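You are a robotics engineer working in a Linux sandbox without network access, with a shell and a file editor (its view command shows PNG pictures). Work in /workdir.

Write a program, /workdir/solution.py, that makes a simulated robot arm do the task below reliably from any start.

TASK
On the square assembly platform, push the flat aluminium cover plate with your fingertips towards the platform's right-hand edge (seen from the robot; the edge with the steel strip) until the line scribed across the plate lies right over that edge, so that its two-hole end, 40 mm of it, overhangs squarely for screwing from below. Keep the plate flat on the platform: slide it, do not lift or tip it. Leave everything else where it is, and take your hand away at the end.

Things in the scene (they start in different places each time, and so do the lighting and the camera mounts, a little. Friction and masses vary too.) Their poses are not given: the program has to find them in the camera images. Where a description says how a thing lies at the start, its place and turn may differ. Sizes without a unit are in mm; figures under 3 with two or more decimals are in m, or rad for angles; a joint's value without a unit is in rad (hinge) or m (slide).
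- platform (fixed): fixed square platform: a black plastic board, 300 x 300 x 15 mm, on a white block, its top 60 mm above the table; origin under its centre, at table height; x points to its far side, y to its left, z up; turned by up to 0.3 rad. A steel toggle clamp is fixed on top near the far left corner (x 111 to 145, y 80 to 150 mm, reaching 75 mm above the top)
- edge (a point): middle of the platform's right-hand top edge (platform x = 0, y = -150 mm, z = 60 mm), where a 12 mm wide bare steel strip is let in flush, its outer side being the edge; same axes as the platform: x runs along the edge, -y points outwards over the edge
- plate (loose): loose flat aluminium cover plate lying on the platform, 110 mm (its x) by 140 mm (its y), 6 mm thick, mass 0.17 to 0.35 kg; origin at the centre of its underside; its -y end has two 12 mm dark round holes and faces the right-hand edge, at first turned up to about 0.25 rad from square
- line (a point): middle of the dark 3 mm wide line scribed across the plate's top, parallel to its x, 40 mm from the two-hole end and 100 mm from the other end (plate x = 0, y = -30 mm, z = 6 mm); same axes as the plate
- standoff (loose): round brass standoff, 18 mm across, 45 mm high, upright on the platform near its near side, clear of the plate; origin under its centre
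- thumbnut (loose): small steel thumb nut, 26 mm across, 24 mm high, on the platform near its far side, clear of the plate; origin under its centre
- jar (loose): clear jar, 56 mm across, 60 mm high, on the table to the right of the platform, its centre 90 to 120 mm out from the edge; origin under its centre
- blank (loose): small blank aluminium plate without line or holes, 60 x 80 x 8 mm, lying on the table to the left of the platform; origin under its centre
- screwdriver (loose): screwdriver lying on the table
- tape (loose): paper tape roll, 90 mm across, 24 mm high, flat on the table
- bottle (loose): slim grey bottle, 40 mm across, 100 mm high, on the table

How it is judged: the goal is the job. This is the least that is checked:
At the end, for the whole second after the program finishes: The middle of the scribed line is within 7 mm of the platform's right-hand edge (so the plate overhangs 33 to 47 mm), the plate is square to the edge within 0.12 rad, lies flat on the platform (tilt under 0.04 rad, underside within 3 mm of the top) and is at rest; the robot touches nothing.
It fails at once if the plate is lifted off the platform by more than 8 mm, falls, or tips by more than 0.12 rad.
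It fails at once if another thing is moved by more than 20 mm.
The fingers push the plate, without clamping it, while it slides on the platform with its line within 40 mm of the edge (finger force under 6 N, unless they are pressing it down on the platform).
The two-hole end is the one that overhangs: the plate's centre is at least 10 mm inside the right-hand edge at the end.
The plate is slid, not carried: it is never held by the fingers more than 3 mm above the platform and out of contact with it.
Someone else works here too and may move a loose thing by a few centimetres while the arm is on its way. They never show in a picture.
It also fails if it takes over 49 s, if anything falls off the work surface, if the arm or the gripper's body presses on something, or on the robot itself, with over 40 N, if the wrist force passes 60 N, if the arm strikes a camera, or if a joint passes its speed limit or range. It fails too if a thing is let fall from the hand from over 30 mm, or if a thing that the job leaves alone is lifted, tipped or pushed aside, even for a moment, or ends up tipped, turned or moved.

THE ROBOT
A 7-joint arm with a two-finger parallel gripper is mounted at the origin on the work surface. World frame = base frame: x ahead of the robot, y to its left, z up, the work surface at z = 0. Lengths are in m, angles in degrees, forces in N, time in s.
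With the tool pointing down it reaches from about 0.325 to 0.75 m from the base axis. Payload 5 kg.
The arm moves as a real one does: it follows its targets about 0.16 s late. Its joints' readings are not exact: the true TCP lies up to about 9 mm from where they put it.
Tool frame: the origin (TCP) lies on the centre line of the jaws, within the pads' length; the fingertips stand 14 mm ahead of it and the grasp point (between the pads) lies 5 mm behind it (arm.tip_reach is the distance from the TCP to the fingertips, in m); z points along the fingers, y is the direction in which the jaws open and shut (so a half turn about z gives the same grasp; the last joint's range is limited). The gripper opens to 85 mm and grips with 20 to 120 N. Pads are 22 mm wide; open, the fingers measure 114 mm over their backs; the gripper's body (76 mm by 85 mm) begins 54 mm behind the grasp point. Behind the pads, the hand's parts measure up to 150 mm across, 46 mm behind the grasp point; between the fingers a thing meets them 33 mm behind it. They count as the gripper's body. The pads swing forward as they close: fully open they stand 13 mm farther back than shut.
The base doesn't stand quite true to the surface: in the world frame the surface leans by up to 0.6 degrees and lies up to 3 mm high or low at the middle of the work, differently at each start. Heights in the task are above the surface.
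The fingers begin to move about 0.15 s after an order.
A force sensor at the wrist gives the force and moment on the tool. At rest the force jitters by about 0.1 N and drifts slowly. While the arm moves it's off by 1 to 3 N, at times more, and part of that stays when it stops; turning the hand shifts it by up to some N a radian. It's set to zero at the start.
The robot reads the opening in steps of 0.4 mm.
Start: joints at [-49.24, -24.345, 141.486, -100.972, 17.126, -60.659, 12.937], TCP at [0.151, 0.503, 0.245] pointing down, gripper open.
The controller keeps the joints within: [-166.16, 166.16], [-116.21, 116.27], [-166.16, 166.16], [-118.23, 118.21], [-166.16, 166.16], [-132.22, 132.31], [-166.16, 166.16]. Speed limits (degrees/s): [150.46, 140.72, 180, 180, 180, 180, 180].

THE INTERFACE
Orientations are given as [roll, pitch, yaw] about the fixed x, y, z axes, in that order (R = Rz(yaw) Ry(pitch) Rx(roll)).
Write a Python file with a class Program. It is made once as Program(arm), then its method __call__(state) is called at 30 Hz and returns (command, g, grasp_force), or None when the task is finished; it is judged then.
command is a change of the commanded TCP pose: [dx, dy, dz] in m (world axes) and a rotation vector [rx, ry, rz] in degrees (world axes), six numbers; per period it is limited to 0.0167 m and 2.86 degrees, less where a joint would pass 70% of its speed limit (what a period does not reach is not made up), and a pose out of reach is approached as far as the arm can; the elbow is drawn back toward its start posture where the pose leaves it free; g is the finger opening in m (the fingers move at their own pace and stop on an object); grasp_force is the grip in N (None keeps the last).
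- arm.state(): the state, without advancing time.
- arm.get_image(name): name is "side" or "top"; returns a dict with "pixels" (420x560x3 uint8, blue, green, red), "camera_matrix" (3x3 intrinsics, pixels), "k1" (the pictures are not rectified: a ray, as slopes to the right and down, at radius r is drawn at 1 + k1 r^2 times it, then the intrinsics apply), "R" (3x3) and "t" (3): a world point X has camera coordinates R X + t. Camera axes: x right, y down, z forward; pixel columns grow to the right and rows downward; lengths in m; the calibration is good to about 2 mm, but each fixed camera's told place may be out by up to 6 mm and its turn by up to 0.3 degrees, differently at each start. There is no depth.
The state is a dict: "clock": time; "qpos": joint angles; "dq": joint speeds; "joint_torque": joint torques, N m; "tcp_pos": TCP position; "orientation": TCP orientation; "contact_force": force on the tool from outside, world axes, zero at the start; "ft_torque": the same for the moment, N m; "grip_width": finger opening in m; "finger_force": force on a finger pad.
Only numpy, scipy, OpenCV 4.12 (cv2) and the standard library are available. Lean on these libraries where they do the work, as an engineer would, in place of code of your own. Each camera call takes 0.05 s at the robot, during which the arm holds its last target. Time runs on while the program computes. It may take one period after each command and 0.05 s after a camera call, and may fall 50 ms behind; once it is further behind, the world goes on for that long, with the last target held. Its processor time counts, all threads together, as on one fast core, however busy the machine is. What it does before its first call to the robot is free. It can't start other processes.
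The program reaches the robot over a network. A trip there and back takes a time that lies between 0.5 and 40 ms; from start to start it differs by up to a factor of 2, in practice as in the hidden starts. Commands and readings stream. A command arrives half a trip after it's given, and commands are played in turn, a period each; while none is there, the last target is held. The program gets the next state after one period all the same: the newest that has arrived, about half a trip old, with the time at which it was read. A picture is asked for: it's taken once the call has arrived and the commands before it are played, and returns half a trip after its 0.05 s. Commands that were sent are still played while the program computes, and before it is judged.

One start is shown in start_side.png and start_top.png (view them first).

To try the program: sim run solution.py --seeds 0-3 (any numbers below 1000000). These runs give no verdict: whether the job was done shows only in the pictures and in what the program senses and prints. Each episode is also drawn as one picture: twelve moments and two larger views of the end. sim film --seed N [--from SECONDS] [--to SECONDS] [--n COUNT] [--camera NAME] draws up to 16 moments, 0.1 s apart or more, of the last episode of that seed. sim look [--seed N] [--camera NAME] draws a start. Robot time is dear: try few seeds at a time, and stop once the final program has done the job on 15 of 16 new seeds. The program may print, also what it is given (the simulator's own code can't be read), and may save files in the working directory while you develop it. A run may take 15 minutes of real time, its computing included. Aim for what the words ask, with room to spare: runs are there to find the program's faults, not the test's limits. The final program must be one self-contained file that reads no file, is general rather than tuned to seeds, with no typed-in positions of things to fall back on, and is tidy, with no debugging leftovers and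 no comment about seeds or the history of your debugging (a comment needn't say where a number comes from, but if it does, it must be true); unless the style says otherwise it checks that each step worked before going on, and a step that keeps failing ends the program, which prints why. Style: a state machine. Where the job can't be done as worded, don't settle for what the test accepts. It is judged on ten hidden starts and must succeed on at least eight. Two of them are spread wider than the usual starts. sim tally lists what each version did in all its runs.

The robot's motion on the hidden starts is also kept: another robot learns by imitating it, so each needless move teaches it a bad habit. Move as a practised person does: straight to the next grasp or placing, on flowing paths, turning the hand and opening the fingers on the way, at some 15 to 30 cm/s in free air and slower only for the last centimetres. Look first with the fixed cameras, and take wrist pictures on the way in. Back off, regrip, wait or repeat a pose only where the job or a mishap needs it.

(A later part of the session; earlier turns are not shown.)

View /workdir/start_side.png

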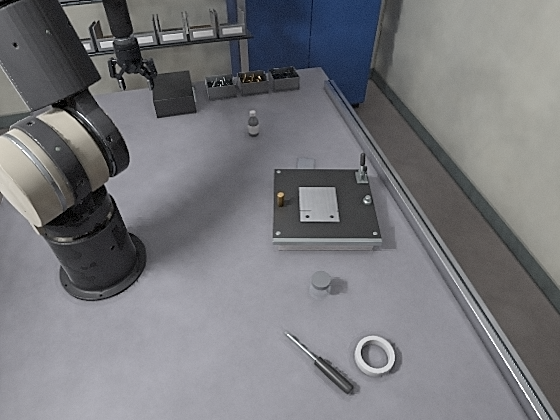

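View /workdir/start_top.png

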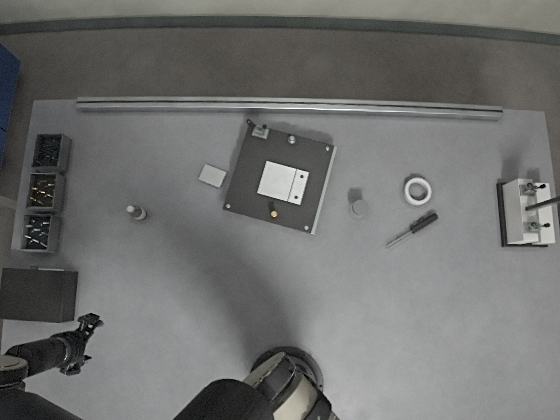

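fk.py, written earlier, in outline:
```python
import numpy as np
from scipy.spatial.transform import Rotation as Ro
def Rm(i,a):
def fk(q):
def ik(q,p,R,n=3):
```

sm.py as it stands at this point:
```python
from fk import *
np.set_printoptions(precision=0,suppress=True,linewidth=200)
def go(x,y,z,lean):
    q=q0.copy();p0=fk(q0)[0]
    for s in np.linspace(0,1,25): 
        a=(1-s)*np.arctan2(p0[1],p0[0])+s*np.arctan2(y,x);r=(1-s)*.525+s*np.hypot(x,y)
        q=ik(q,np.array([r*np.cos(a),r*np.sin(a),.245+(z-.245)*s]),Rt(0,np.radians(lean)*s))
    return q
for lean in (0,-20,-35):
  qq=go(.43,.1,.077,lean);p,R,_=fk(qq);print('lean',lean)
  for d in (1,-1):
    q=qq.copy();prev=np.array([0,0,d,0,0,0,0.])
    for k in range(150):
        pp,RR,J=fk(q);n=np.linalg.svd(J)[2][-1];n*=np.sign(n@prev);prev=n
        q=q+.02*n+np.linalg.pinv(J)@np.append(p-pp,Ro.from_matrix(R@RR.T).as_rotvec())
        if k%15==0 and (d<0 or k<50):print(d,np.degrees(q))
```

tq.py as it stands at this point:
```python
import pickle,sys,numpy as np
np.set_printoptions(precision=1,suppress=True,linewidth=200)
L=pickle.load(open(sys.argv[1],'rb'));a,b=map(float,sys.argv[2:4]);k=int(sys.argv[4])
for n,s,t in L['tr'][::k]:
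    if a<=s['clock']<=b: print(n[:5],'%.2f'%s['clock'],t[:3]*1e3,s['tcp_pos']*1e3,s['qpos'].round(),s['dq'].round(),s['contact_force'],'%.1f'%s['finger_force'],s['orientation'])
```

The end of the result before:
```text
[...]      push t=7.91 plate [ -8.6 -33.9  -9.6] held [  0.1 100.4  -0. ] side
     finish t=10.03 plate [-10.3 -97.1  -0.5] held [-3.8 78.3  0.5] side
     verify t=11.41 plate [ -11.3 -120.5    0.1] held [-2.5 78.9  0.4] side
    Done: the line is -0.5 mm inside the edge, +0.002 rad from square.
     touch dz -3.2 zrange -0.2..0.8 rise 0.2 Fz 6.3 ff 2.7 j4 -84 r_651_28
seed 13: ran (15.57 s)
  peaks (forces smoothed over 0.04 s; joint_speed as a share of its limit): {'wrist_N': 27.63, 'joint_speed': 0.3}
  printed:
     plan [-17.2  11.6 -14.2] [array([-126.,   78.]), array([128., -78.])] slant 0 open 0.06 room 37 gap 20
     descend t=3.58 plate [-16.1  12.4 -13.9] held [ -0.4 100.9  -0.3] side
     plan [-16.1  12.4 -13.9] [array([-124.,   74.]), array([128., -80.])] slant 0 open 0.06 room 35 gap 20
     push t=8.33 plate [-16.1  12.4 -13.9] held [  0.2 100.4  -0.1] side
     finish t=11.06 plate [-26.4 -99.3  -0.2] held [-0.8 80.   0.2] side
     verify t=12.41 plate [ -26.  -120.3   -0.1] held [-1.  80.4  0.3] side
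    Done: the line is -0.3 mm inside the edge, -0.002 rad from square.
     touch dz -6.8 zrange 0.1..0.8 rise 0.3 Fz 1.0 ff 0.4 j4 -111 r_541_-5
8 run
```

```bash
cd /workdir; python3 - <<'E'
s=open('/workdir/hook.txt').read()
s=s.replace("        if r is None:\n","        if s.frame is not None:\n            with open('/workdir/data/t_%d_%d.txt'%(round(s.frame[0]*1e3),round(s.frame[1]*1e3)),'a' if len(s.log['tr'])>1 else 'w') as f: f.write(s.cur[:5]+' %.2f T'%st['clock']+' %6.1f'*3%tuple(s.target[:3]*1e3)+' P'+' %6.1f'*3%tuple(st['tcp_pos']*1e3)+' q'+' %6.1f'*7%tuple(st['qpos'])+' F'+' %5.1f'*4%(*st['contact_force'],st['finger_force'])+' o'+' %6.1f'*3%tuple(st['orientation'])+'\\n')\n        if r is None:\n")
open('/workdir/hook.txt','w').write(s)
E
cat solution.py hook.txt > dbg.py; sim run dbg.py --seeds 9 | head -3; awk 'NR%5==0' data/t_*.txt; tail -12 data/t_*.txt
cat > sm.py <<'E'
from fk import *
np.set_printoptions(precision=1,suppress=True,linewidth=200)
def go(x,y,z,lean):
    q=q0.copy();p0=fk(q0)[0]
    for s in np.linspace(0,1,25): 
        a=(1-s)*np.arctan2(p0[1],p0[0])+s*np.arctan2(y,x);r=(1-s)*.525+s*np.hypot(x,y)
        q=ik(q,np.array([r*np.cos(a),r*np.sin(a),.245+(z-.245)*s]),Rt(0,np.radians(lean)*s))
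    return q
for lean in (0,-10,10):
 for z in (.077,.1,.13,.16,.19,.22,.25):
  r={.077:.478,.1:.476,.13:.473,.16:.468,.19:.46,.22:.45,.25:.44}[z]
  qq=go(r,0,z,lean);p,R,_=fk(qq);A=[]
  for d in (1,-1):
    q=qq.copy();prev=np.array([0,0,d,0,0,0,0.])
    for k in range(90):
        pp,RR,J=fk(q);n=np.linalg.svd(J)[2][-1];n*=np.sign(n@prev);prev=n
        q=q+.02*n+np.linalg.pinv(J)@np.append(p-pp,Ro.from_matrix(R@RR.T).as_rotvec());A.append(np.degrees(q))
  A=np.array(A);A=A[np.argsort(A[:,2])];print(lean,z,'saddle',A[A[:,3].argmin(),2].round(),np.interp([120,130,140,150,160,166,180],A[:,2],A[:,3]))
E
python3 sm.py
```

```text
seed 9: stopped at 10.65 s: the force at the wrist passed 60 N (10.65 s)
  peaks (forces smoothed over 0.04 s; joint_speed as a share of its limit): {'wrist_N': 60.59, 'joint_speed': 0.41}
  printed:
appro 0.23 T  151.9  501.2  244.8 P  151.0  502.5  245.0 q  -49.2  -24.4  141.5 -101.0   17.1  -60.7   12.9 F  -0.0  -0.0   0.0   0.0 o  180.0    0.0   73.3
appro 0.40 T  157.0  494.6  243.4 P  151.7  501.2  244.5 q  -49.2  -24.3  141.5 -101.2   17.1  -60.6   12.8 F  -0.2  -0.2  -0.0   0.0 o  179.9    0.1   73.4
appro 0.57 T  170.2  481.2  240.4 P  156.3  495.1  243.1 q  -49.3  -23.5  141.4 -102.4   16.6  -60.0   11.9 F  -0.5   0.0  -0.1   0.0 o  179.9    0.1   74.1
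appro 0.73 T  192.7  461.8  235.5 P  168.6  482.8  240.9 q  -49.9  -22.1  141.4 -104.5   15.9  -58.9    9.8 F  -0.9   0.3  -0.2   0.0 o -180.0   -0.0   75.5
appro 0.90 T  223.5  437.0  229.1 P  190.6  464.1  236.9 q  -51.8  -20.4  141.6 -107.1   14.9  -57.5    5.9 F  -0.1   0.1   0.8   0.0 o -179.9   -0.1   77.5
appro 1.07 T  258.8  410.1  222.2 P  220.0  440.6  231.0 q  -55.2  -18.8  142.2 -109.7   14.0  -55.9    0.3 F  -1.3   0.0  -0.3   0.0 o -179.9   -0.1   80.3
appro 1.23 T  293.9  382.0  215.5 P  254.6  414.2  224.5 q  -60.1  -18.0  143.2 -111.6   13.4  -54.4   -6.7 F  -0.6   0.4  -1.1   0.0 o -179.8   -0.2   83.3
appro 1.40 T  326.7  351.1  209.2 P  290.3  385.7  217.6 q  -66.1  -17.9  144.6 -112.7   13.1  -53.0  -14.3 F   0.3   0.5  -0.7   0.0 o -179.9   -0.2   86.2
appro 1.57 T  356.6  317.3  203.1 P  323.7  354.7  211.1 q  -72.2  -18.0  145.9 -113.7   12.8  -51.8  -22.0 F   0.1  -0.5  -0.7   0.0 o -179.9   -0.2   89.0
appro 1.73 T  383.2  280.8  197.1 P  353.9  321.2  205.0 q  -78.3  -18.1  147.3 -114.5   12.7  -50.6  -29.6 F  -0.1  -0.3  -1.0   0.0 o -180.0   -0.2   91.8
appro 1.90 T  406.3  242.0  191.1 P  380.9  285.0  199.0 q  -84.4  -18.2  148.6 -115.3   12.5  -49.5  -37.2 F   0.5   0.4  -0.1   0.0 o  180.0   -0.2   94.5
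appro 2.07 T  425.5  201.2  185.1 P  404.3  246.4  193.1 q  -90.6  -18.4  149.9 -116.1   12.3  -48.3  -44.8 F   0.7   0.9  -0.8   0.0 o  180.0   -0.2   97.2
appro 2.23 T  440.6  158.8  178.8 P  424.0  205.8  187.0 q  -96.9  -18.5  151.4 -116.9   12.1  -47.2  -52.4 F   0.7   1.2   0.9   0.0 o  179.9   -0.2   99.9
appro 2.40 T  451.5  117.2  171.5 P  439.6  163.8  180.7 q -103.7  -18.6  153.7 -117.6   11.3  -46.0  -59.4 F   1.3   1.1   0.9   0.0 o  179.9   -0.1  102.7
appro 2.57 T  458.4   82.3  161.3 P  451.1  124.1  173.4 q -113.0  -18.4  159.9 -117.9    8.8  -44.9  -64.2 F   0.0   0.7   0.0   0.0 o  179.9   -0.0  105.7
appro 2.73 T  462.0   57.8  147.4 P  460.8   87.7  166.0 q -121.9  -18.7  165.2 -117.9    7.1  -43.5  -68.9 F   0.3   0.7   0.5   0.0 o  179.5   -0.5  107.8
appro 2.90 T  463.3   44.4  132.1 P  468.1   60.7  153.8 q -126.1  -20.7  165.9 -117.9    7.6  -41.6  -74.5 F   0.7   1.2   0.6   0.0 o  179.4   -0.4  109.4
appro 3.07 T  463.6   40.2  118.4 P  471.1   47.4  137.6 q -128.2  -23.3  166.0 -117.9    8.9  -39.4  -78.7 F  -0.5  -0.3  -0.4   0.0 o  179.8   -0.2  110.7
appro 3.23 T  463.7   39.9  108.6 P  472.6   42.6  123.3 q -129.2  -25.6  166.0 -117.9   10.2  -37.5  -81.2 F   0.2   0.7  -0.3   0.0 o -180.0   -0.2  111.2
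appro 3.40 T  463.7   39.9  103.5 P  473.3   43.0  112.6 q -129.4  -27.4  166.0 -117.9   11.3  -36.0  -82.4 F  -0.0   0.1  -0.4   0.0 o -179.9   -0.2  111.4
desce 3.57 T  468.4   41.6  102.2 P  473.7   43.4  107.1 q -129.4  -28.2  166.0 -117.9   11.9  -35.2  -83.1 F   0.2   0.6  -0.5   0.0 o -179.9   -0.2  111.5
desce 3.78 T  471.3   42.5  101.0 P  474.0   43.7  104.6 q -129.5  -28.6  166.0 -117.9   12.4  -34.8  -83.7 F   0.8   0.5  -0.3   0.0 o -180.0   -0.4  111.5
desce 3.95 T  471.4   42.9   99.5 P  473.6   42.3  103.1 q -127.0  -29.9  161.7 -117.9   17.0  -34.5  -88.5 F   0.2   0.0  -0.0   0.0 o  180.0   -0.6  111.3
desce 4.12 T  470.9   42.8   97.2 P  471.7   43.9   99.0 q -124.5  -31.6  158.2 -117.9   20.9  -34.4  -92.5 F  -0.2   1.2  -0.9   0.0 o -179.7   -0.4  111.7
desce 4.28 T  469.8   42.9   94.8 P  470.7   43.2   96.8 q -123.2  -32.7  155.8 -117.9   23.9  -34.3  -95.8 F  -0.3   0.7  -0.2   0.0 o -179.7   -0.4  111.7
desce 4.45 T  469.2   42.6   93.4 P  470.1   42.4   95.2 q -122.2  -33.6  153.9 -117.9   26.3  -34.3  -98.4 F  -0.2   0.9  -0.2   0.0 o -179.7   -0.3  111.7
touch 4.62 T  469.2   42.1   92.5 P  469.5   41.8   93.5 q -121.6  -34.3  152.9 -117.9   27.8  -34.2  -99.9 F  -0.2   0.6   0.1   0.0 o -179.7   -0.3  111.7
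touch 4.78 T  469.2   41.9   91.5 P  469.3   41.7   92.5 q -121.5  -34.6  152.6 -117.9   28.4  -34.1 -100.5 F  -0.2   0.3   0.0   0.0 o -179.7   -0.3  111.7
touch 4.95 T  469.3   42.0   90.8 P  469.5   42.2   92.1 q -121.5  -34.7  152.6 -117.9   28.5  -34.0 -100.7 F  -0.2   0.6   0.1   0.0 o -179.8   -0.3  111.8
touch 5.12 T  469.5   42.0   90.2 P  469.6   41.7   91.3 q -121.5  -34.8  152.6 -117.9   28.7  -33.9 -100.8 F  -0.2   0.8   0.2   0.0 o -179.8   -0.3  111.7
touch 5.28 T  469.5   41.7   89.3 P  469.4   41.4   90.1 q -121.6  -35.0  152.7 -117.9   28.8  -33.8 -100.8 F  -0.4   0.6  -0.1   0.0 o -179.7   -0.2  111.7
touch 5.45 T  469.4   41.5   88.3 P  469.3   41.4   89.3 q -121.7  -35.1  152.8 -117.9   28.8  -33.7 -100.9 F  -0.0   0.7  -0.1   0.0 o -179.7   -0.2  111.7
touch 5.62 T  469.3   41.5   87.5 P  469.3   41.5   88.5 q -121.8  -35.2  152.9 -117.9   28.9  -33.6 -101.0 F  -0.2   0.5  -0.1   0.0 o -179.7   -0.3  111.7
touch 5.78 T  469.3   41.5   86.6 P  469.3   41.5   87.6 q -121.9  -35.3  153.0 -117.9   29.0  -33.5 -101.1 F   0.1   0.4  -0.2   0.0 o -179.7   -0.2  111.7
touch 5.95 T  469.3   41.5   85.8 P  469.2   41.4   86.7 q -121.9  -35.4  153.1 -117.9   29.1  -33.4 -101.1 F  -0.2   0.6  -0.3   0.0 o -179.7   -0.2  111.7
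touch 6.12 T  469.2   41.4   84.9 P  469.2   41.4   85.9 q -122.0  -35.5  153.2 -117.9   29.2  -33.3 -101.2 F  -0.3   0.6  -0.3   0.0 o -179.7   -0.2  111.7
touch 6.28 T  469.2   41.4   84.1 P  469.2   41.4   85.0 q -122.1  -35.6  153.3 -117.9   29.3  -33.2 -101.2 F  -0.1   0.5  -0.4   0.0 o -179.7   -0.2  111.7
touch 6.45 T  469.2   41.4   83.2 P  469.1   41.4   84.2 q -122.1  -35.7  153.3 -117.9   29.3  -33.1 -101.3 F  -0.1   0.4  -0.4   0.0 o -179.7   -0.2  111.7
touch 6.62 T  469.1   41.4   82.4 P  469.1   41.4   83.4 q -122.2  -35.8  153.4 -117.9   29.4  -32.9 -101.4 F  -0.0   0.7  -0.4   0.0 o -179.7   -0.2  111.7
touch 6.78 T  469.1   41.4   81.5 P  469.1   41.3   82.5 q -122.3  -36.0  153.5 -117.9   29.5  -32.8 -101.4 F  -0.1   0.5  -0.5   0.0 o -179.7   -0.2  111.7
touch 6.95 T  469.1   41.3   80.7 P  469.0   41.3   81.7 q -122.3  -36.1  153.6 -117.9   29.6  -32.7 -101.5 F  -0.2   0.3  -0.3   0.0 o -179.7   -0.2  111.7
touch 7.12 T  469.0   41.3   79.8 P  469.0   41.3   80.8 q -122.4  -36.2  153.7 -117.9   29.7  -32.6 -101.6 F  -0.2   0.3  -0.5   0.0 o -179.7   -0.2  111.7
touch 7.28 T  469.0   41.3   79.0 P  469.0   41.2   80.0 q -122.5  -36.3  153.8 -117.9   29.7  -32.5 -101.6 F  -0.2   0.4  -0.6   0.0 o -179.7   -0.2  111.7
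touch 7.45 T  469.0   41.2   78.1 P  468.9   41.2   79.1 q -122.6  -36.4  153.9 -117.9   29.8  -32.4 -101.7 F  -0.2   0.5  -0.3   0.0 o -179.7   -0.2  111.7
touch 7.62 T  468.9   41.2   77.3 P  468.9   41.2   78.3 q -122.6  -36.5  154.0 -117.9   29.9  -32.3 -101.7 F  -0.3   0.5  -0.2   0.0 o -179.7   -0.2  111.7
touch 7.78 T  468.9   41.2   76.5 P  468.8   41.1   77.4 q -122.7  -36.6  154.1 -117.9   30.0  -32.2 -101.8 F  -0.2   0.6  -0.3   0.0 o -179.7   -0.2  111.7
touch 7.95 T  468.8   41.1   75.6 P  468.8   41.1   76.6 q -122.8  -36.7  154.2 -117.9   30.0  -32.1 -101.8 F  -0.0   0.6  -0.4   0.0 o -179.7   -0.2  111.7
touch 8.12 T  468.8   41.1   74.8 P  468.7   41.1   75.7 q -122.8  -36.8  154.3 -117.9   30.1  -32.0 -101.9 F  -0.3   0.3  -0.4   0.0 o -179.7   -0.2  111.7
touch 8.28 T  468.7   41.1   73.9 P  468.7   41.0   74.9 q -122.9  -36.9  154.4 -117.9   30.2  -31.9 -101.9 F  -0.3   0.4  -0.3   0.0 o -179.6   -0.2  111.7
touch 8.45 T  468.7   41.0   73.1 P  468.6   41.0   74.1 q -123.0  -37.0  154.5 -117.9   30.2  -31.7 -102.0 F  -0.4   0.5  -0.6   0.0 o -179.6   -0.2  111.7
touch 8.62 T  468.6   41.0   72.2 P  468.6   40.9   73.2 q -123.0  -37.1  154.6 -117.9   30.3  -31.6 -102.1 F  -0.5   0.8  -0.3   0.0 o -179.6   -0.2  111.7
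touch 8.78 T  468.6   40.9   71.4 P  468.5   40.9   72.4 q -123.1  -37.2  154.7 -117.9   30.4  -31.5 -102.1 F  -0.2   0.7  -0.2   0.0 o -179.6   -0.2  111.7
push 9.00 T  468.5   40.9   73.8 P  468.6   40.8   72.1 q -123.2  -37.3  154.7 -117.9   30.5  -31.5 -102.2 F  -2.7   6.8   8.8   4.6 o -179.6   -0.2  111.7
push 9.17 T  468.1   40.6   73.7 P  468.5   40.3   73.2 q -123.0  -37.2  154.4 -117.9   30.5  -31.7 -102.3 F  -0.2   0.8  -0.0   0.0 o -179.6   -0.2  111.6
push 9.33 T  467.3   40.1   73.8 P  468.4   40.9   74.2 q -122.7  -37.3  153.8 -117.9   31.2  -31.8 -103.0 F  -0.4   0.8  -0.3   0.0 o -179.7   -0.3  111.7
push 9.50 T  466.7   39.1   74.0 P  467.7   40.7   74.2 q -122.1  -37.7  152.8 -117.9   32.5  -32.1 -104.4 F  -0.2   0.4  -0.3   0.0 o -179.7   -0.3  111.7
push 9.67 T  466.4   36.9   73.8 P  466.8   39.4   73.6 q -121.7  -38.2  151.8 -117.9   33.7  -32.3 -105.8 F  -0.2   0.4  -0.3   0.0 o -179.6   -0.2  111.7
push 9.83 T  466.9   33.7   73.7 P  466.6   37.4   73.6 q -121.6  -38.4  151.2 -117.9   34.5  -32.4 -106.8 F  -0.4   0.5   0.0   0.0 o -179.6   -0.2  111.8
push 10.00 T  468.2   30.2   73.7 P  466.6   34.6   73.7 q -121.9  -38.4  151.2 -117.9   34.6  -32.4 -107.3 F  -0.3   1.0  -0.5   0.0 o -179.6   -0.2  111.8
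push 10.17 T  469.2   25.7   73.7 P  466.5   29.1   73.7 q -122.6  -38.4  151.2 -117.9   34.5  -32.5 -107.7 F  -0.4   0.7   0.1   0.0 o -179.5   -0.2  111.5
push 10.33 T  469.5   20.6   73.6 P  465.8   23.7   73.3 q -123.2  -38.5  151.3 -117.9   34.3  -32.6 -108.0 F   0.0   0.5  -0.6   0.0 o -179.3   -0.2  111.5
push 10.50 T  469.2   15.3   73.3 P  464.8   18.1   72.6 q -123.9  -38.6  151.4 -117.9   34.1  -32.8 -108.4 F  -0.4   0.8  -0.5   0.1 o -179.0   -0.1  111.4
push 10.27 T  469.5   22.6   73.7 P  466.2   25.8   73.6 q -123.0  -38.4  151.3 -117.9   34.4  -32.6 -107.9 F  -0.1   0.6  -0.3   0.0 o -179.4   -0.2  111.5
push 10.30 T  469.5   21.6   73.6 P  466.0   24.7   73.5 q -123.1  -38.4  151.3 -117.9   34.4  -32.6 -108.0 F   0.1   0.5  -0.5   0.0 o -179.4   -0.2  111.5
push 10.33 T  469.5   20.6   73.6 P  465.8   23.7   73.3 q -123.2  -38.5  151.3 -117.9   34.3  -32.6 -108.0 F   0.0   0.5  -0.6   0.0 o -179.3   -0.2  111.5
push 10.37 T  469.5   19.5   73.6 P  465.6   22.6   73.2 q -123.4  -38.5  151.3 -117.9   34.3  -32.6 -108.1 F   0.1   0.6  -0.6   0.0 o -179.3   -0.2  111.5
push 10.40 T  469.4   18.5   73.5 P  465.4   21.5   73.0 q -123.5  -38.5  151.4 -117.9   34.3  -32.7 -108.2 F   0.2   0.6  -0.5   0.0 o -179.2   -0.2  111.5
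push 10.43 T  469.4   17.4   73.4 P  465.2   20.4   72.9 q -123.6  -38.5  151.4 -117.9   34.2  -32.7 -108.2 F  -0.2   0.5  -0.2   0.0 o -179.1   -0.1  111.5
push 10.47 T  469.3   16.4   73.4 P  465.0   19.2   72.7 q -123.7  -38.6  151.4 -117.9   34.2  -32.7 -108.3 F  -0.3   1.3  -0.4   0.3 o -179.1   -0.1  111.4
push 10.50 T  469.2   15.3   73.3 P  464.8   18.1   72.6 q -123.9  -38.6  151.4 -117.9   34.1  -32.8 -108.4 F  -0.4   0.8  -0.5   0.1 o -179.0   -0.1  111.4
push 10.53 T  469.1   14.2   73.2 P  464.6   17.0   72.5 q -124.0  -38.6  151.4 -117.9   34.1  -32.8 -108.4 F   0.5   5.4   4.5   2.7 o -179.0   -0.1  111.4
recov 10.57 T  468.6   13.9   73.1 P  464.5   16.1   72.3 q -124.1  -38.6  151.4 -117.9   34.1  -32.8 -108.6 F   2.3  20.8  22.0  11.2 o -178.9   -0.1  111.4
recov 10.60 T  468.2   13.7   73.0 P  464.4   15.4   72.2 q -124.2  -38.6  151.5 -117.9   34.1  -32.8 -108.7 F   4.8  36.8  40.1  20.3 o -178.9   -0.1  111.5
recov 10.63 T  467.7   13.6   72.9 P  464.3   15.0   72.1 q -124.3  -38.6  151.5 -117.9   34.1  -32.8 -108.8 F   6.0  47.1  51.6  26.2 o -178.9   -0.1  111.5
0 0.077 saddle 173.0 [-112.1 -113.3 -114.8 -116.4 -117.7 -118.2 -118.1]
0 0.1 saddle 167.0 [-112.5 -114.  -115.7 -117.2 -118.2 -118.4 -117.7]
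0 0.13 saddle 160.0 [-113.  -114.9 -116.7 -117.9 -118.3 -118.2 -116.8]
0 0.16 saddle 153.0 [-113.8 -116.1 -117.8 -118.5 -118.3 -117.9 -116. ]
0 0.19 saddle 146.0 [-115.3 -117.7 -119.  -119.2 -118.4 -117.7 -115.3]
0 0.22 saddle 138.0 [-117.6 -119.9 -120.3 -119.7 -118.4 -117.4 -114.7]
0 0.25 saddle 137.0 [-123.8 -123.  -126.3 -119.6 -117.9 -116.7 -113.6]
-10 0.077 saddle 167.0 [-112.6 -114.4 -116.6 -118.9 -120.4 -120.7 -119.8]
-10 0.1 saddle 163.0 [-113.2 -115.3 -117.7 -119.6 -120.6 -120.6 -119.2]
-10 0.13 saddle 157.0 [-113.9 -116.4 -118.7 -120.2 -120.4 -120.1 -118.2]
-10 0.16 saddle 151.0 [-115.  -117.7 -119.7 -120.5 -120.1 -119.5 -117.3]
-10 0.19 saddle 146.0 [-116.6 -119.4 -120.8 -120.9 -120.  -119.2 -116.6]
-10 0.22 saddle 138.0 [-118.9 -121.2 -121.7 -121.1 -119.8 -118.8 -115.9]
-10 0.25 saddle 125.0 [-122.4 -122.8 -122.  -120.7 -119.1 -117.9 -114.8]
10 0.077 saddle 176.0 [-110.6 -111.2 -111.8 -112.5 -113.2 -113.5 -113.6]
10 0.1 saddle 168.0 [-110.8 -111.6 -112.5 -113.3 -113.8 -113.9 -113.6]
10 0.13 saddle 159.0 [-111.1 -112.2 -113.3 -114.  -114.2 -114.1 -113.2]
10 0.16 saddle 153.0 [-111.6 -113.  -114.1 -114.7 -114.6 -114.2 -112.7]
10 0.19 saddle 147.0 [-112.6 -114.3 -115.4 -115.6 -115.  -114.4 -112.3]
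10 0.22 saddle 140.0 [-114.3 -116.2 -116.8 -116.4 -115.3 -114.5 -112. ]
10 0.25 saddle 127.0 [-117.7 -118.6 -117.9 -116.7 -115.1 -114.  -111.1]
```

```bash
cd /workdir; cat > ln.py <<'E'
from fk import *
def ik6(p,R,j3=162):
    a=np.degrees(np.arctan2(p[1],p[0]))
    q=np.radians([a-135,-35,j3,-110,15,-40,-70.])
    for _ in range(25):
        pp,RR,J=fk(q);e=np.append(p-pp,Ro.from_matrix(R@RR.T).as_rotvec())
        if abs(e).max()<1e-4:break
        d=np.linalg.solve(np.delete(J,2,1).T@np.delete(J,2,1)+1e-6*np.eye(6),np.delete(J,2,1).T@e);q=q+np.insert(d,2,0)*min(1,.3/abs(d).max())
    return np.degrees(q)
if __name__=='__main__':
 leans=(-30,-20,-10,0,10,15,20,25,30)
 print(leans)
 for x,y in((.43,.2),(.445,.18),(.46,.13),(.47,.06),(.48,0),(.50,-.065),(.48,-.08),(.44,.05)):
  for yaw in(-.25,0,.25):
    out=[]
    for l in leans:
        out.append(min(ik6(np.append(np.array([x,y])+Rm(0,yaw)[:2,:2]@[-.015,s],.075),Rt(yaw,np.radians(l)))[3] for s in (.1,.05,0,-.04)))
    print(x,y,yaw,np.round(out))
E
python3 ln.py; grep -h "" data/t_*.txt >/dev/null; python3 tq.py data/r_462_131.pkl 8 15 6
```

```text
(-30, -20, -10, 0, 10, 15, 20, 25, 30)
0.43 0.2 -0.25 [-103. -112. -120. -126. -129. -128. -127. -127. -127.]
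0.43 0.2 0 [-110. -117. -122. -125. -124. -123. -121. -120. -119.]
0.43 0.2 0.25 [-119. -122. -124. -123. -119. -117. -115. -114. -113.]
0.445 0.18 -0.25 [-103. -111. -119. -125. -127. -126. -125. -125. -125.]
0.445 0.18 0 [-111. -117. -121. -123. -122. -121. -119. -118. -116.]
0.445 0.18 0.25 [-119. -122. -123. -121. -117. -115. -114. -112. -111.]
0.46 0.13 -0.25 [-107. -114. -120. -125. -125. -124. -123. -122. -122.]
0.46 0.13 0 [-115. -119. -123. -123. -120. -118. -117. -115. -114.]
0.46 0.13 0.25 [-123. -125. -125. -121. -117. -115. -113. -112. -110.]
0.47 0.06 -0.25 [-112. -118. -123. -124. -123. -122. -120. -118. -117.]
0.47 0.06 0 [-121. -124. -125. -123. -119. -116. -115. -113. -112.]
0.47 0.06 0.25 [-130. -130. -127. -123. -118. -116. -114. -111. -109.]
0.48 0 -0.25 [-115. -120. -122. -122. -119. -117. -116. -114. -113.]
0.48 0 0 [-124. -125. -124. -121. -117. -115. -113. -111. -109.]
0.48 0 0.25 [-134. -132. -128. -124. -118. -115. -112. -109. -107.]
0.5 -0.065 -0.25 [-115. -117. -118. -116. -113. -111. -109. -108. -106.]
0.5 -0.065 0 [-124. -123. -120. -116. -113. -110. -108. -106. -103.]
0.5 -0.065 0.25 [-134. -131. -127. -121. -114. -111. -107. -104. -101.]
0.48 -0.08 -0.25 [-120. -122. -122. -120. -116. -114. -112. -111. -109.]
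0.48 -0.08 0 [-129. -128. -125. -121. -116. -114. -111. -109. -106.]
0.48 -0.08 0.25 [-139. -136. -132. -126. -118. -114. -111. -107. -104.]
0.44 0.05 -0.25 [-119. -125. -129. -131. -128. -126. -125. -123. -122.]
0.44 0.05 0 [-127. -131. -131. -129. -124. -122. -120. -119. -117.]
0.44 0.05 0.25 [-137. -137. -134. -129. -124. -122. -119. -117. -115.]
touch 8.15 [495.8 236.1  70.7] [495.8 236.1  71.7] [-110.  -44.  156. -102.   26.  -39.  -32.] [-0. -0.  0.  0.  0.  1. -0.] [ 0.2 -0.3  0.2] 0.0 [180.    0.   63.3]
touch 8.35 [495.8 236.1  69.7] [495.8 236.1  70.7] [-110.  -44.  156. -102.   26.  -39.  -32.] [-0. -0.  0. -0.  0.  1. -0.] [ 0.1 -0.5  0.1] 0.0 [180.    0.   63.3]
touch 8.55 [495.8 236.1  71. ] [495.8 236.1  69.7] [-110.  -44.  156. -102.   26.  -39.  -32.] [-0. -0.  0.  0.  0.  0.  0.] [-1.4 -0.5 11.6] 5.8 [180.    0.   63.3]
push 8.80 [495.5 235.6  71.5] [495.8 236.1  70.2] [-110.  -44.  156. -102.   26.  -39.  -32.] [ 0.  1. -0. -0.  0. -1. -0.] [-0.3 -0.2  0.2] 0.0 [-180.    -0.    63.3]
push 9.00 [493.6 231.9  71.3] [495.2 234.8  71.2] [-110.  -44.  156. -102.   26.  -39.  -32.] [ 0.  1. -0. -2.  0. -0.  0.] [-0.  -0.3  0.3] 0.0 [-180.     0.    63.2]
push 9.20 [489.2 224.1  71.3] [493.  231.1  71.4] [-110.  -43.  156. -103.   26.  -39.  -32.] [ 0.  3.  0. -6.  0.  3. -2.] [ 0.1 -0.5  0.6] 0.0 [-180.     0.1   63.3]
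push 9.40 [482.8 213.   71.3] [489.3 223.2  71.9] [-110.  -43.  156. -105.   26.  -38.  -33.] [  0.   5.   1. -10.   0.   6.  -4.] [0.2 0.4 0.1] 0.0 [179.9   0.   63.6]
push 9.60 [474.9 200.3  71.2] [482.3 212.9  71.8] [-110.  -42.  156. -107.   26.  -37.  -34.] [ -1.   6.   2. -13.   0.   7.  -7.] [0.  0.7 0.1] 0.2 [180.    0.   64.3]
push 9.80 [467.5 189.3  71.1] [474.5 200.4  71.8] [-110.  -40.  157. -110.   26.  -35.  -36.] [ -1.   6.   2. -13.  -1.   7.  -9.] [-0.2 -0.2 -0.1] 0.2 [-180.    -0.    65.4]
push 10.00 [461.7 181.   71. ] [467.5 189.6  71.8] [-110.  -39.  157. -112.   26.  -34.  -37.] [ -0.   5.   2. -10.  -1.   6.  -9.] [ 0.   0.9 -0. ] 0.2 [-180.    -0.    66.9]
push 10.20 [457.7 175.5  71.2] [461.9 181.5  71.5] [-110.  -38.  157. -114.   26.  -33.  -39.] [-0.  3.  1. -7. -0.  4. -8.] [ 0.5 -0.   0.8] 0.3 [-180.    -0.    68.4]
push 10.40 [455.1 171.4  71.3] [458.1 175.6  71.4] [-110.  -38.  157. -115.   26.  -32.  -40.] [ 0.  2.  0. -5. -0.  3. -6.] [0.3 0.6 0.6] 0.3 [180.    0.   69.6]
push 10.60 [452.7 167.3  71.3] [455.1 171.2  71.2] [-110.  -38.  157. -116.   26.  -32.  -42.] [-0.  1.  0. -4.  1.  2. -6.] [0.5 0.2 0.6] 0.3 [-180.     0.    70.4]
push 10.80 [450.2 163.1  71.2] [452.5 167.1  71.2] [-110.  -37.  157. -116.   27.  -31.  -43.] [ 1.  1. -2. -4.  3.  2. -7.] [ 0.2  0.1 -0.3] 0.2 [-180.     0.    71.2]
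push 11.00 [447.9 159.   71.3] [450.2 163.4  71.4] [-110.  -37.  157. -117.   27.  -31.  -45.] [  2.   0.  -4.  -3.   6.   1. -10.] [0.4 0.4 0.1] 0.2 [-180.    -0.    71.9]
push 11.20 [445.8 154.9  71.5] [448.1 159.6  71.9] [-109.  -37.  155. -118.   29.  -31.  -47.] [  4.  -2. -10.  -2.  13.  -0. -18.] [0.1 0.3 0.1] 0.2 [-180.    -0.1   72.5]
push 11.40 [444.3 150.8  71.6] [446.5 155.4  71.8] [-108.  -38.  153. -118.   33.  -31.  -52.] [  7.  -6. -15.  -1.  21.  -3. -25.] [0.1 0.3 0.3] 0.3 [179.9  -0.2  73. ]
push 11.60 [442.9 146.5  71.6] [445.1 151.6  71.6] [-107.  -39.  150. -118.   37.  -32.  -57.] [  7.  -8. -17.  -0.  23.  -5. -27.] [0.2 0.6 0.8] 0.6 [179.9  -0.2  73.5]
push 11.80 [441.7 142.3  71.5] [443.8 147.4  71.6] [-105.  -41.  146. -118.   42.  -33.  -63.] [  5.  -8. -16.   0.  22.  -6. -26.] [0.4 0.5 1.2] 0.5 [179.8  -0.2  73.8]
push 12.00 [440.6 138.   71.5] [442.4 143.   71.6] [-104.  -43.  143. -118.   46.  -34.  -68.] [  4.  -9. -15.   0.  21.  -7. -25.] [0.4 0.7 0.9] 0.3 [179.8  -0.2  74. ]
push 12.20 [439.5 133.4  71.5] [441.1 138.3  71.5] [-104.  -45.  140. -118.   50.  -36.  -73.] [  3.  -9. -15.  -0.  20.  -8. -24.] [0.2 0.2 0.3] 0.2 [179.8  -0.2  74.1]
push 12.40 [438.4 129.   71.5] [439.9 133.7  71.5] [-103.  -46.  137. -118.   54.  -37.  -77.] [  3. -10. -15.   0.  20.  -9. -23.] [0.5 0.2 0.4] 0.2 [179.8  -0.2  74.1]
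push 12.60 [437.4 125.2  71.4] [438.7 129.1  71.4] [-103.  -49.  134. -118.   58.  -39.  -82.] [  2. -11. -14.   0.  18. -10. -21.] [0.3 0.2 0.3] 0.2 [179.8  -0.2  74.1]
push 12.80 [436.7 122.   71.4] [437.7 125.1  71.3] [-102.  -51.  131. -118.   61.  -41.  -86.] [  1. -10. -12.  -0.  15.  -9. -17.] [0.3 0.4 0.3] 0.3 [179.8  -0.1  74.1]
push 13.00 [435.9 119.4  71.3] [436.5 122.   71.2] [-102.  -52.  129. -118.   64.  -43.  -89.] [  1.  -9. -10.  -0.  12.  -9. -14.] [0.1 0.6 0.7] 0.4 [179.8  -0.1  74.1]
finis 13.26 [435.  116.6  71.3] [435.6 118.4  71.1] [-102.  -54.  127. -118.   66.  -45.  -92.] [ 0. -6. -5.  0.  7. -5. -9.] [0.  0.4 1.5] 0.7 [179.8  -0.1  74.1]
finis 13.46 [433.9 114.6  71.3] [434.7 118.   71.7] [-102.  -56.  125. -118.   68.  -47.  -94.] [  1.  -9. -11.   0.  11. -10. -13.] [0.2 0.7 0.1] 0.2 [180.   -0.3  74.2]
finis 13.66 [432.5 111.7  71.5] [433.7 114.8  71.5] [-102.  -58.  123. -118.   71.  -49.  -97.] [  1. -16. -15.   0.  16. -16. -19.] [0.3 0.7 3.6] 1.6 [179.9  -0.2  74.3]
finis 13.86 [431.  108.5  71.5] [432.4 111.3  71.3] [-101.  -62.  119. -118.   75.  -53. -101.] [  0. -21. -20.  -0.  19. -23. -22.] [0.5 1.7 5.6] 2.6 [179.9  -0.2  74.5]
finis 14.06 [429.8 105.9  71.6] [431.  107.8  71.1] [-101.  -66.  115. -118.   78.  -58. -106.] [  0. -23. -20.   0.  17. -24. -19.] [0.5 2.1 8.4] 3.5 [179.9  -0.   74.8]
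finis 14.26 [429.3 104.3  72.1] [429.9 104.8  70.9] [-101.  -70.  112. -118.   81.  -62. -109.] [ -1. -15. -13.  -0.  10. -16. -10.] [ 0.8  3.  12.6] 5.3 [179.8   0.3  75.2]
finis 14.46 [429.3 103.5  72.3] [429.4 103.3  71.3] [-102.  -72.  110. -118.   82.  -64. -110.] [-0. -3. -4.  0.  2. -5. -3.] [0.4 0.8 2.9] 1.2 [179.8   0.3  75.3]
withd 14.71 [429.2 104.2  72.4] [429.2 105.1  72.7] [-102.  -72.  110. -118.   82.  -64. -110.] [-0.  2. -0.  0.  0. -0. -0.] [-0.   0.1  0.7] 0.0 [179.9  -0.1  75.4]
withd 14.91 [429.6 106.1  73.9] [429.4 105.4  73.2] [-102.  -72.  110. -118.   82.  -64. -110.] [ 0. -0. -0.  0. -0. -0.  0.] [ 0.1 -0.   0.6] 0.0 [179.9  -0.2  75.3]
```

```bash
cd /workdir; cat solution.py - > reach.py <<'E'

import pickle
from scipy.spatial.transform import Rotation as Ro
_B=Program
class Program(_B):
    fb=0;log=[];tag='a'
    def command(s,change=(0,0,0,0)):
        change=np.array(change,float)
        p=np.zeros(3);r=np.zeros(3)
        if s.fb:
            e=s.target-np.sum(s.sent,axis=0)-s.waypoint_now()
            p=s.fb*e[:3]
            want=Ro.from_euler('xyz',[180,0,s.state['orientation'][2]],degrees=True)
            r=s.fb*(want*Ro.from_euler('xyz',s.state['orientation'],degrees=True).inv()).as_rotvec(degrees=True)
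        s.sent.append(change);s.target=s.target+change
        c=[*(change[:3]+p),r[0],r[1],np.degrees(change[3])]
        s.log.append((s.tag,s.state,s.target.copy(),c))
        return c,s.opening,None
    def descend(s):
        path=[s.waypoint(p,.088) for p in s.plan.hand]
        s.fb=.08
        yield from s.follow([path[0]],.02)
        for i in range(30): yield s.command()
        for tag,fb in(('A',0),('B',.08)):
            s.tag=tag;s.fb=fb
            yield from s.follow(path,.025)
            s.tag='r';s.fb=.08
            if tag=='A':
                yield from s.follow(path[::-1],.04)
                for i in range(30): yield s.command()
        pickle.dump(s.log,open('/workdir/data/exp.pkl','wb'))
E
sim run reach.py --seeds 9; python3 - <<'E'
import pickle,numpy as np
np.set_printoptions(precision=1,suppress=True,linewidth=200)
L=pickle.load(open('/workdir/data/exp.pkl','rb'))
for i in range(90,len(L),7):
    t,s,T,c=L[i];print(t,'%.1f'%s['clock'],s['tcp_pos']*1e3,(s['tcp_pos']-L[i-5][2][:3])*1e3,s['qpos'],s['orientation'])
E
```

```text
seed 9: ran (27.47 s)
  peaks (forces smoothed over 0.04 s; joint_speed as a share of its limit): {'wrist_N': 1.08, 'joint_speed': 0.43}
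seed 9 drawn, picture: /workdir/pics/film_32_9.png
1 run
a 3.1 [471.5  45.8 134.5] [8.  2.7 5.3] [-128.5  -23.8  166.  -117.9    9.2  -39.   -79.3] [179.8  -0.2 110.8]
a 3.3 [473.1  42.7 116.3] [9.4 2.6 4.4] [-129.3  -26.8  166.  -117.9   10.9  -36.5  -82. ] [-179.9   -0.2  111.4]
a 3.6 [473.7  43.4 107.1] [10.1  3.4  3.5] [-129.4  -28.2  166.  -117.9   11.9  -35.2  -83.1] [-179.9   -0.2  111.5]
a 3.8 [473.6  43.5 103.6] [10.   3.5  3.3] [-129.6  -28.8  166.  -117.9   12.6  -34.7  -83.9] [-179.9   -0.4  111.6]
a 4.0 [470.1  37.5  99.6] [ 6.4 -2.5  2.4] [-122.2  -33.2  153.1 -117.9   26.5  -34.9  -98.5] [-179.8   -0.4  110.9]
a 4.3 [464.   40.7  90.7] [ 0.3  0.7 -3. ] [-117.2  -38.2  145.5 -117.9   36.4  -35.7 -108.6] [-179.2    0.5  111.8]
a 4.5 [464.2  39.8  90.3] [ 0.5 -0.2 -0.2] [-116.5  -39.5  142.8 -117.9   40.7  -36.  -113.2] [-179.9    0.1  111.5]
a 4.7 [464.3  39.8  90. ] [ 0.6 -0.2  1.4] [-116.5  -39.9  142.1 -117.9   42.1  -36.1 -114.7] [179.8  -0.1 111.4]
a 5.0 [463.5  39.8  88.4] [-0.2 -0.2  0.4] [-116.4  -40.2  142.1 -117.9   42.3  -36.1 -115. ] [-180.    -0.   111.5]
a 5.2 [463.3  39.8  88.1] [-0.4 -0.2  0.1] [-116.4  -40.3  142.1 -117.9   42.4  -36.1 -115. ] [-180.     0.   111.5]
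a 5.4 [463.6  39.9  88.1] [-0.1 -0.2  0.1] [-116.4  -40.3  142.1 -117.9   42.4  -36.1 -115. ] [180.    0.  111.5]
a 5.7 [463.6  39.8  88. ] [-0.1 -0.2 -0. ] [-116.4  -40.3  142.1 -117.9   42.4  -36.1 -115. ] [-180.     0.   111.5]
A 5.9 [463.5  39.9  87.9] [-0.1 -0.1 -0.1] [-116.4  -40.3  142.1 -117.9   42.4  -36.1 -115. ] [-180.     0.   111.5]
A 6.1 [463.4  39.7  87.8] [-0.2 -0.3 -0.2] [-116.4  -40.3  142.1 -117.9   42.4  -36.1 -115. ] [-180.     0.   111.4]
A 6.4 [463.4  38.7  87.7] [-0.6 -0.4 -0.3] [-116.5  -40.3  142.1 -117.9   42.4  -36.1 -115.1] [-180.     0.   111.4]
A 6.6 [463.1  35.4  87.5] [-1.9 -1.2 -0.5] [-117.   -40.3  142.2 -117.9   42.3  -36.1 -115.3] [-179.8    0.   111.3]
A 6.8 [462.4  29.2  87. ] [-4.3 -3.  -1. ] [-117.7  -40.4  142.3 -117.9   42.1  -36.2 -115.6] [-179.6    0.1  111.3]
A 7.1 [461.5  21.9  86.4] [-7.3 -5.  -1.6] [-118.6  -40.5  142.5 -117.9   41.8  -36.4 -116.1] [-179.3    0.1  111.1]
A 7.3 [462.9  16.1  86.3] [-8.2 -5.4 -1.7] [-119.4  -40.6  142.6 -117.7   41.6  -36.5 -116.5] [-179.2    0.1  111. ]
A 7.5 [469.7  14.   87.2] [-3.6 -2.1 -0.8] [-120.3  -40.7  142.7 -116.8   41.4  -36.7 -116.8] [-179.7    0.1  111.1]
A 7.8 [473.5   9.7  87.4] [-2.4 -1.3 -0.6] [-121.2  -40.9  142.8 -116.2   41.3  -36.9 -117. ] [-179.8    0.   110.8]
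A 8.0 [476.5   4.9  87.5] [-2.  -1.  -0.5] [-122.1  -41.2  142.8 -115.6   41.2  -37.2 -117.1] [-179.8    0.   110.3]
A 8.2 [479.3   0.4  87.4] [-2.  -0.7 -0.6] [-122.9  -41.4  142.8 -115.1   41.1  -37.5 -117.1] [-179.8    0.   109.7]
A 8.5 [482.3  -4.5  87.5] [-1.9 -0.8 -0.5] [-123.7  -41.8  142.7 -114.5   41.1  -37.9 -116.8] [-179.8    0.   108.8]
A 8.7 [485.3  -9.4  87.6] [-1.8 -1.1 -0.4] [-124.5  -42.1  142.6 -113.8   41.1  -38.2 -116.6] [-179.8    0.1  107.9]
A 8.9 [488.2 -13.9  87.6] [-1.8 -1.  -0.4] [-125.2  -42.5  142.4 -113.2   41.3  -38.6 -116.2] [-179.8    0.   106.9]
A 9.2 [491.1 -18.4  87.6] [-1.8 -1.  -0.4] [-126.   -42.9  142.3 -112.6   41.4  -39.  -115.8] [-179.8    0.   105.8]
A 9.4 [493.8 -23.   87.6] [-1.8 -1.  -0.4] [-126.7  -43.2  142.1 -112.    41.5  -39.4 -115.4] [-179.8    0.   104.8]
A 9.6 [496.5 -27.7  87.6] [-1.8 -1.  -0.4] [-127.5  -43.6  142.  -111.4   41.6  -39.8 -115.1] [-179.8    0.   103.7]
A 9.9 [499.1 -32.5  87.6] [-1.8 -1.  -0.4] [-128.2  -43.9  141.9 -110.8   41.6  -40.2 -114.7] [-179.8    0.   102.7]
A 10.1 [501.4 -37.5  87.6] [-1.8 -0.9 -0.4] [-129.   -44.3  141.8 -110.2   41.7  -40.5 -114.4] [-179.8    0.   101.8]
A 10.3 [503.6 -42.6  87.6] [-1.7 -0.9 -0.4] [-129.7  -44.6  141.7 -109.7   41.7  -40.8 -114.2] [-179.8    0.   101. ]
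A 10.6 [505.5 -47.7  87.5] [-1.7 -0.8 -0.5] [-130.5  -44.8  141.7 -109.2   41.7  -41.1 -114.1] [-179.8    0.   100.3]
A 10.8 [507.4 -53.7  87.8] [-1.5 -1.3 -0.2] [-131.3  -45.   141.7 -108.8   41.6  -41.3 -114.1] [-179.9    0.    99.8]
A 11.0 [508.6 -59.   87.6] [-1.6 -0.9 -0.4] [-132.2  -45.   141.9 -108.4   41.3  -41.4 -114.2] [-179.9    0.    99.6]
A 11.3 [509.7 -64.7  87.6] [-1.6 -0.9 -0.4] [-133.   -45.1  142.1 -108.1   40.9  -41.5 -114.4] [-179.8    0.    99.5]
A 11.5 [510.6 -70.4  87.5] [-1.7 -0.9 -0.5] [-133.9  -45.1  142.5 -107.7   40.5  -41.6 -114.6] [-179.8    0.    99.5]
A 11.7 [511.5 -76.2  87.4] [-1.8 -1.  -0.6] [-134.8  -45.1  142.8 -107.4   40.1  -41.6 -114.8] [-179.8    0.    99.5]
A 12.0 [512.5 -82.   87.4] [-1.8 -1.  -0.6] [-135.7  -45.   143.1 -107.1   39.6  -41.7 -115. ] [-179.8    0.    99.5]
A 12.2 [513.6 -87.6  87.6] [-1.6 -0.9 -0.4] [-136.6  -45.   143.5 -106.8   39.1  -41.7 -115.1] [-179.8    0.    99.5]
A 12.4 [514.5 -93.3  87.5] [-1.7 -0.9 -0.5] [-137.5  -44.9  143.9 -106.4   38.6  -41.8 -115.2] [-179.8    0.    99.5]
A 12.7 [515.2 -98.1  87.5] [-1.7 -1.  -0.5] [-138.3  -44.8  144.3 -106.1   38.1  -41.8 -115.2] [-179.8    0.    99.5]
A 12.9 [ 515.5 -100.8   87.6] [-1.9 -1.  -0.4] [-138.9  -44.7  144.7 -106.    37.6  -41.8 -115.1] [-179.8    0.    99.5]
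r 13.1 [ 515.7 -101.7   87.6] [-1.8 -1.1 -0.4] [-139.1  -44.6  145.  -105.9   37.2  -41.7 -114.8] [-179.8    0.    99.5]
r 13.4 [ 516.4 -101.4   87.7] [-1.1 -0.8 -0.3] [-139.2  -44.4  145.3 -105.9   36.9  -41.5 -114.4] [-179.9    0.    99.5]
r 13.6 [ 517.4 -100.    88. ] [ 0.2 -1.2  0. ] [-139.2  -44.2  145.6 -106.    36.6  -41.3 -113.9] [180.    0.   99.4]
r 13.8 [516.3 -94.7  87.9] [-0.1 -0.6 -0.1] [-138.5  -44.   145.7 -106.4   36.4  -41.1 -113.2] [-180.     0.    99.5]
r 14.1 [515.1 -86.6  87.9] [ 0.  -0.4 -0.1] [-137.5  -43.7  145.8 -106.9   36.4  -40.8 -112.4] [-180.     0.    99.5]
r 14.3 [513.7 -78.3  88. ] [ 0.1 -1.2 -0. ] [-136.4  -43.4  145.8 -107.5   36.4  -40.5 -111.5] [-180.     0.    99.6]
r 14.5 [512.1 -69.   87.8] [ 0.  -1.  -0.2] [-135.2  -43.1  145.8 -108.1   36.6  -40.2 -110.7] [-180.    -0.    99.6]
r 14.8 [510.4 -60.3  88. ] [ 0.2 -1.3 -0. ] [-133.9  -42.9  145.7 -108.7   36.7  -39.9 -110. ] [180.   -0.   99.7]
r 15.0 [508.3 -51.5  88.1] [ 0.3 -1.4  0.1] [-132.7  -42.6  145.7 -109.3   36.8  -39.6 -109.5] [180.    0.  100.2]
r 15.2 [505.6 -43.2  88.2] [ 0.5 -1.6  0.2] [-131.4  -42.2  145.7 -110.    36.9  -39.2 -109.4] [180.   0. 101.]
r 15.5 [502.1 -34.6  88.1] [ 0.5 -1.2  0.1] [-130.2  -41.8  145.8 -110.9   36.9  -38.7 -109.7] [180.   -0.  102.2]
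r 15.7 [498.1 -26.7  87.9] [ 0.5 -0.9 -0.1] [-129.   -41.3  146.  -111.8   36.7  -38.1 -110.1] [-180.    -0.   103.8]
r 15.9 [493.9 -19.3  88. ] [ 0.5 -1.  -0. ] [-127.9  -40.7  146.2 -112.8   36.5  -37.5 -110.6] [-180.     0.   105.4]
r 16.2 [489.4 -12.   88. ] [ 0.6 -1.  -0. ] [-126.6  -40.1  146.4 -113.7   36.4  -37.  -111.2] [-180.     0.   107.1]
r 16.4 [484.9  -4.7  88. ] [ 0.7 -1.1  0. ] [-125.4  -39.6  146.5 -114.7   36.4  -36.4 -111.8] [-180.     0.   108.6]
r 16.6 [480.1   3.3  87.8] [ 0.5 -0.7 -0.2] [-124.   -39.2  146.4 -115.6   36.6  -35.9 -112.2] [-180.    -0.   109.9]
r 16.9 [476.1  11.   88. ] [ 0.6 -1.1  0. ] [-122.5  -39.   146.1 -116.4   37.2  -35.6 -112.6] [180.   -0.  110.7]
r 17.1 [472.4  19.4  88.3] [ 0.8 -1.   0.3] [-120.9  -39.   145.3 -117.    38.2  -35.5 -113. ] [179.9  -0.  111.2]
r 17.3 [469.2  27.5  88.1] [ 1.1 -1.2  0.1] [-119.1  -39.4  144.1 -117.4   39.7  -35.6 -113.7] [179.9   0.  111.4]
r 17.6 [465.8  33.9  87.7] [ 0.3 -1.4 -0.3] [-117.5  -40.1  142.8 -117.7   41.4  -36.  -114.7] [-179.9    0.1  111.4]
r 17.8 [464.2  38.1  87.9] [ 0.1 -0.9 -0.1] [-116.6  -40.5  141.9 -117.8   42.7  -36.3 -115.4] [-180.     0.   111.4]
r 18.0 [463.7  39.6  88.1] [ 0.  -0.4  0.1] [-116.3  -40.6  141.6 -117.8   43.1  -36.4 -115.7] [180.   -0.  111.4]
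r 18.3 [463.6  39.9  88.1] [-0.  -0.1  0.1] [-116.2  -40.7  141.5 -117.8   43.2  -36.4 -115.7] [180.   -0.  111.4]
r 18.5 [463.6  40.1  88. ] [-0.1  0.1 -0. ] [-116.1  -40.7  141.5 -117.8   43.2  -36.4 -115.7] [-180.    -0.   111.4]
r 18.7 [463.6  40.1  88. ] [-0.1  0.1 -0. ] [-116.1  -40.7  141.5 -117.8   43.2  -36.4 -115.7] [-180.     0.   111.4]
B 19.0 [463.6  40.1  88. ] [-0.1  0.1 -0. ] [-116.1  -40.7  141.5 -117.8   43.2  -36.4 -115.7] [-180.     0.   111.4]
B 19.2 [463.6  40.1  88. ] [-0.1  0.1 -0. ] [-116.1  -40.7  141.5 -117.8   43.2  -36.4 -115.7] [-180.     0.   111.4]
B 19.4 [463.6  39.5  88. ] [-0.4  0.3 -0. ] [-116.2  -40.7  141.5 -117.8   43.2  -36.4 -115.8] [-180.     0.   111.4]
B 19.7 [465.2  36.5  88.2] [ 0.2 -0.1  0.2] [-116.7  -40.7  141.5 -117.6   43.1  -36.5 -116. ] [180.   -0.  111.3]
B 19.9 [466.7  32.5  88. ] [-0.   0.3 -0. ] [-117.4  -40.8  141.7 -117.3   42.9  -36.6 -116.4] [180.    0.  111.4]
B 20.1 [468.6  27.5  88. ] [-0.2  0.7 -0. ] [-118.2  -40.9  141.8 -117.    42.6  -36.7 -116.8] [-180.     0.   111.4]
B 20.4 [470.8  22.3  88. ] [-0.3  0.8  0. ] [-119.1  -41.   142.  -116.7   42.4  -36.8 -117.2] [180.   -0.  111.3]
B 20.6 [473.  17.  88.] [-0.3  0.8 -0. ] [-120.   -41.1  142.1 -116.3   42.2  -37.  -117.5] [-180.    -0.   111.2]
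B 20.8 [475.5  11.8  88. ] [-0.3  0.8 -0. ] [-120.9  -41.3  142.1 -115.9   42.1  -37.2 -117.8] [-180.     0.   110.8]
B 21.1 [478.1   6.7  88. ] [-0.4  0.8 -0. ] [-121.7  -41.5  142.1 -115.4   42.   -37.5 -117.8] [-180.    -0.   110.3]
B 21.3 [480.8   2.1  87.9] [-0.5  1.  -0.1] [-122.6  -41.8  142.1 -114.8   41.9  -37.8 -117.8] [-180.    -0.   109.7]
B 21.5 [483.8  -2.9  88. ] [-0.4  0.7 -0. ] [-123.4  -42.1  142.  -114.2   41.9  -38.1 -117.5] [-180.    -0.   108.8]
B 21.8 [486.8  -8.   88.1] [-0.3  0.3  0.1] [-124.1  -42.5  141.9 -113.6   41.9  -38.5 -117.3] [-180.     0.   107.9]
B 22.0 [489.6 -12.4  88.1] [-0.4  0.5  0.1] [-124.9  -42.8  141.8 -113.    42.   -38.9 -116.9] [180.    0.  106.9]
B 22.2 [492.5 -16.8  88. ] [-0.4  0.7  0. ] [-125.7  -43.2  141.6 -112.4   42.2  -39.3 -116.5] [180.   -0.  105.8]
B 22.5 [495.2 -21.4  88. ] [-0.4  0.7 -0. ] [-126.4  -43.6  141.5 -111.8   42.3  -39.7 -116.1] [180.   -0.  104.8]
B 22.7 [497.9 -26.1  88. ] [-0.4  0.7 -0. ] [-127.1  -43.9  141.4 -111.2   42.4  -40.  -115.7] [180.   -0.  103.7]
B 22.9 [500.5 -30.9  88. ] [-0.4  0.7  0. ] [-127.9  -44.3  141.2 -110.6   42.4  -40.4 -115.4] [180.   -0.  102.7]
B 23.2 [502.8 -35.8  88. ] [-0.4  0.7 -0. ] [-128.6  -44.6  141.1 -110.    42.5  -40.8 -115.1] [180.   -0.  101.8]
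B 23.4 [505.  -40.9  88. ] [-0.3  0.7 -0. ] [-129.4  -44.9  141.  -109.5   42.5  -41.1 -114.9] [-180.    0.  101.]
B 23.6 [507. -46.  88.] [-0.3  0.9 -0. ] [-130.2  -45.1  141.  -109.    42.5  -41.3 -114.7] [180.   -0.  100.3]
B 23.9 [508.8 -52.1  88.2] [-0.1  0.4  0.2] [-131.   -45.3  141.1 -108.6   42.3  -41.5 -114.7] [180.    0.   99.8]
B 24.1 [509.9 -57.2  87.9] [-0.3  0.8 -0.1] [-131.8  -45.4  141.3 -108.2   42.   -41.6 -114.7] [-180.     0.    99.6]
B 24.3 [511.  -62.9  87.9] [-0.3  0.9 -0.1] [-132.7  -45.4  141.6 -107.9   41.6  -41.7 -114.9] [-180.     0.    99.5]
B 24.6 [512.  -68.8  87.7] [-0.3  0.7 -0.3] [-133.6  -45.4  141.9 -107.6   41.2  -41.8 -115.1] [-180.     0.    99.5]
B 24.8 [513.1 -74.4  88. ] [-0.2  0.9 -0. ] [-134.5  -45.3  142.3 -107.3   40.7  -41.8 -115.2] [-180.    -0.    99.5]
B 25.0 [514.2 -80.   88.2] [-0.   1.   0.2] [-135.4  -45.2  142.7 -107.    40.2  -41.8 -115.4] [180.   -0.   99.5]
B 25.3 [515.1 -85.9  88. ] [-0.1  0.8  0. ] [-136.3  -45.2  143.1 -106.6   39.7  -41.8 -115.5] [180.   -0.   99.5]
B 25.5 [516.  -91.6  88. ] [-0.1  0.8  0. ] [-137.3  -45.1  143.5 -106.3   39.1  -41.9 -115.5] [180.   -0.   99.5]
B 25.7 [516.8 -96.3  88. ] [-0.2  0.7  0. ] [-138.1  -45.   143.9 -106.    38.6  -41.9 -115.5] [180.   -0.   99.5]
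B 26.0 [517.  -99.1  88. ] [-0.4  0.6 -0. ] [-138.6  -44.9  144.3 -105.8   38.1  -41.9 -115.3] [-180.    -0.    99.5]
```

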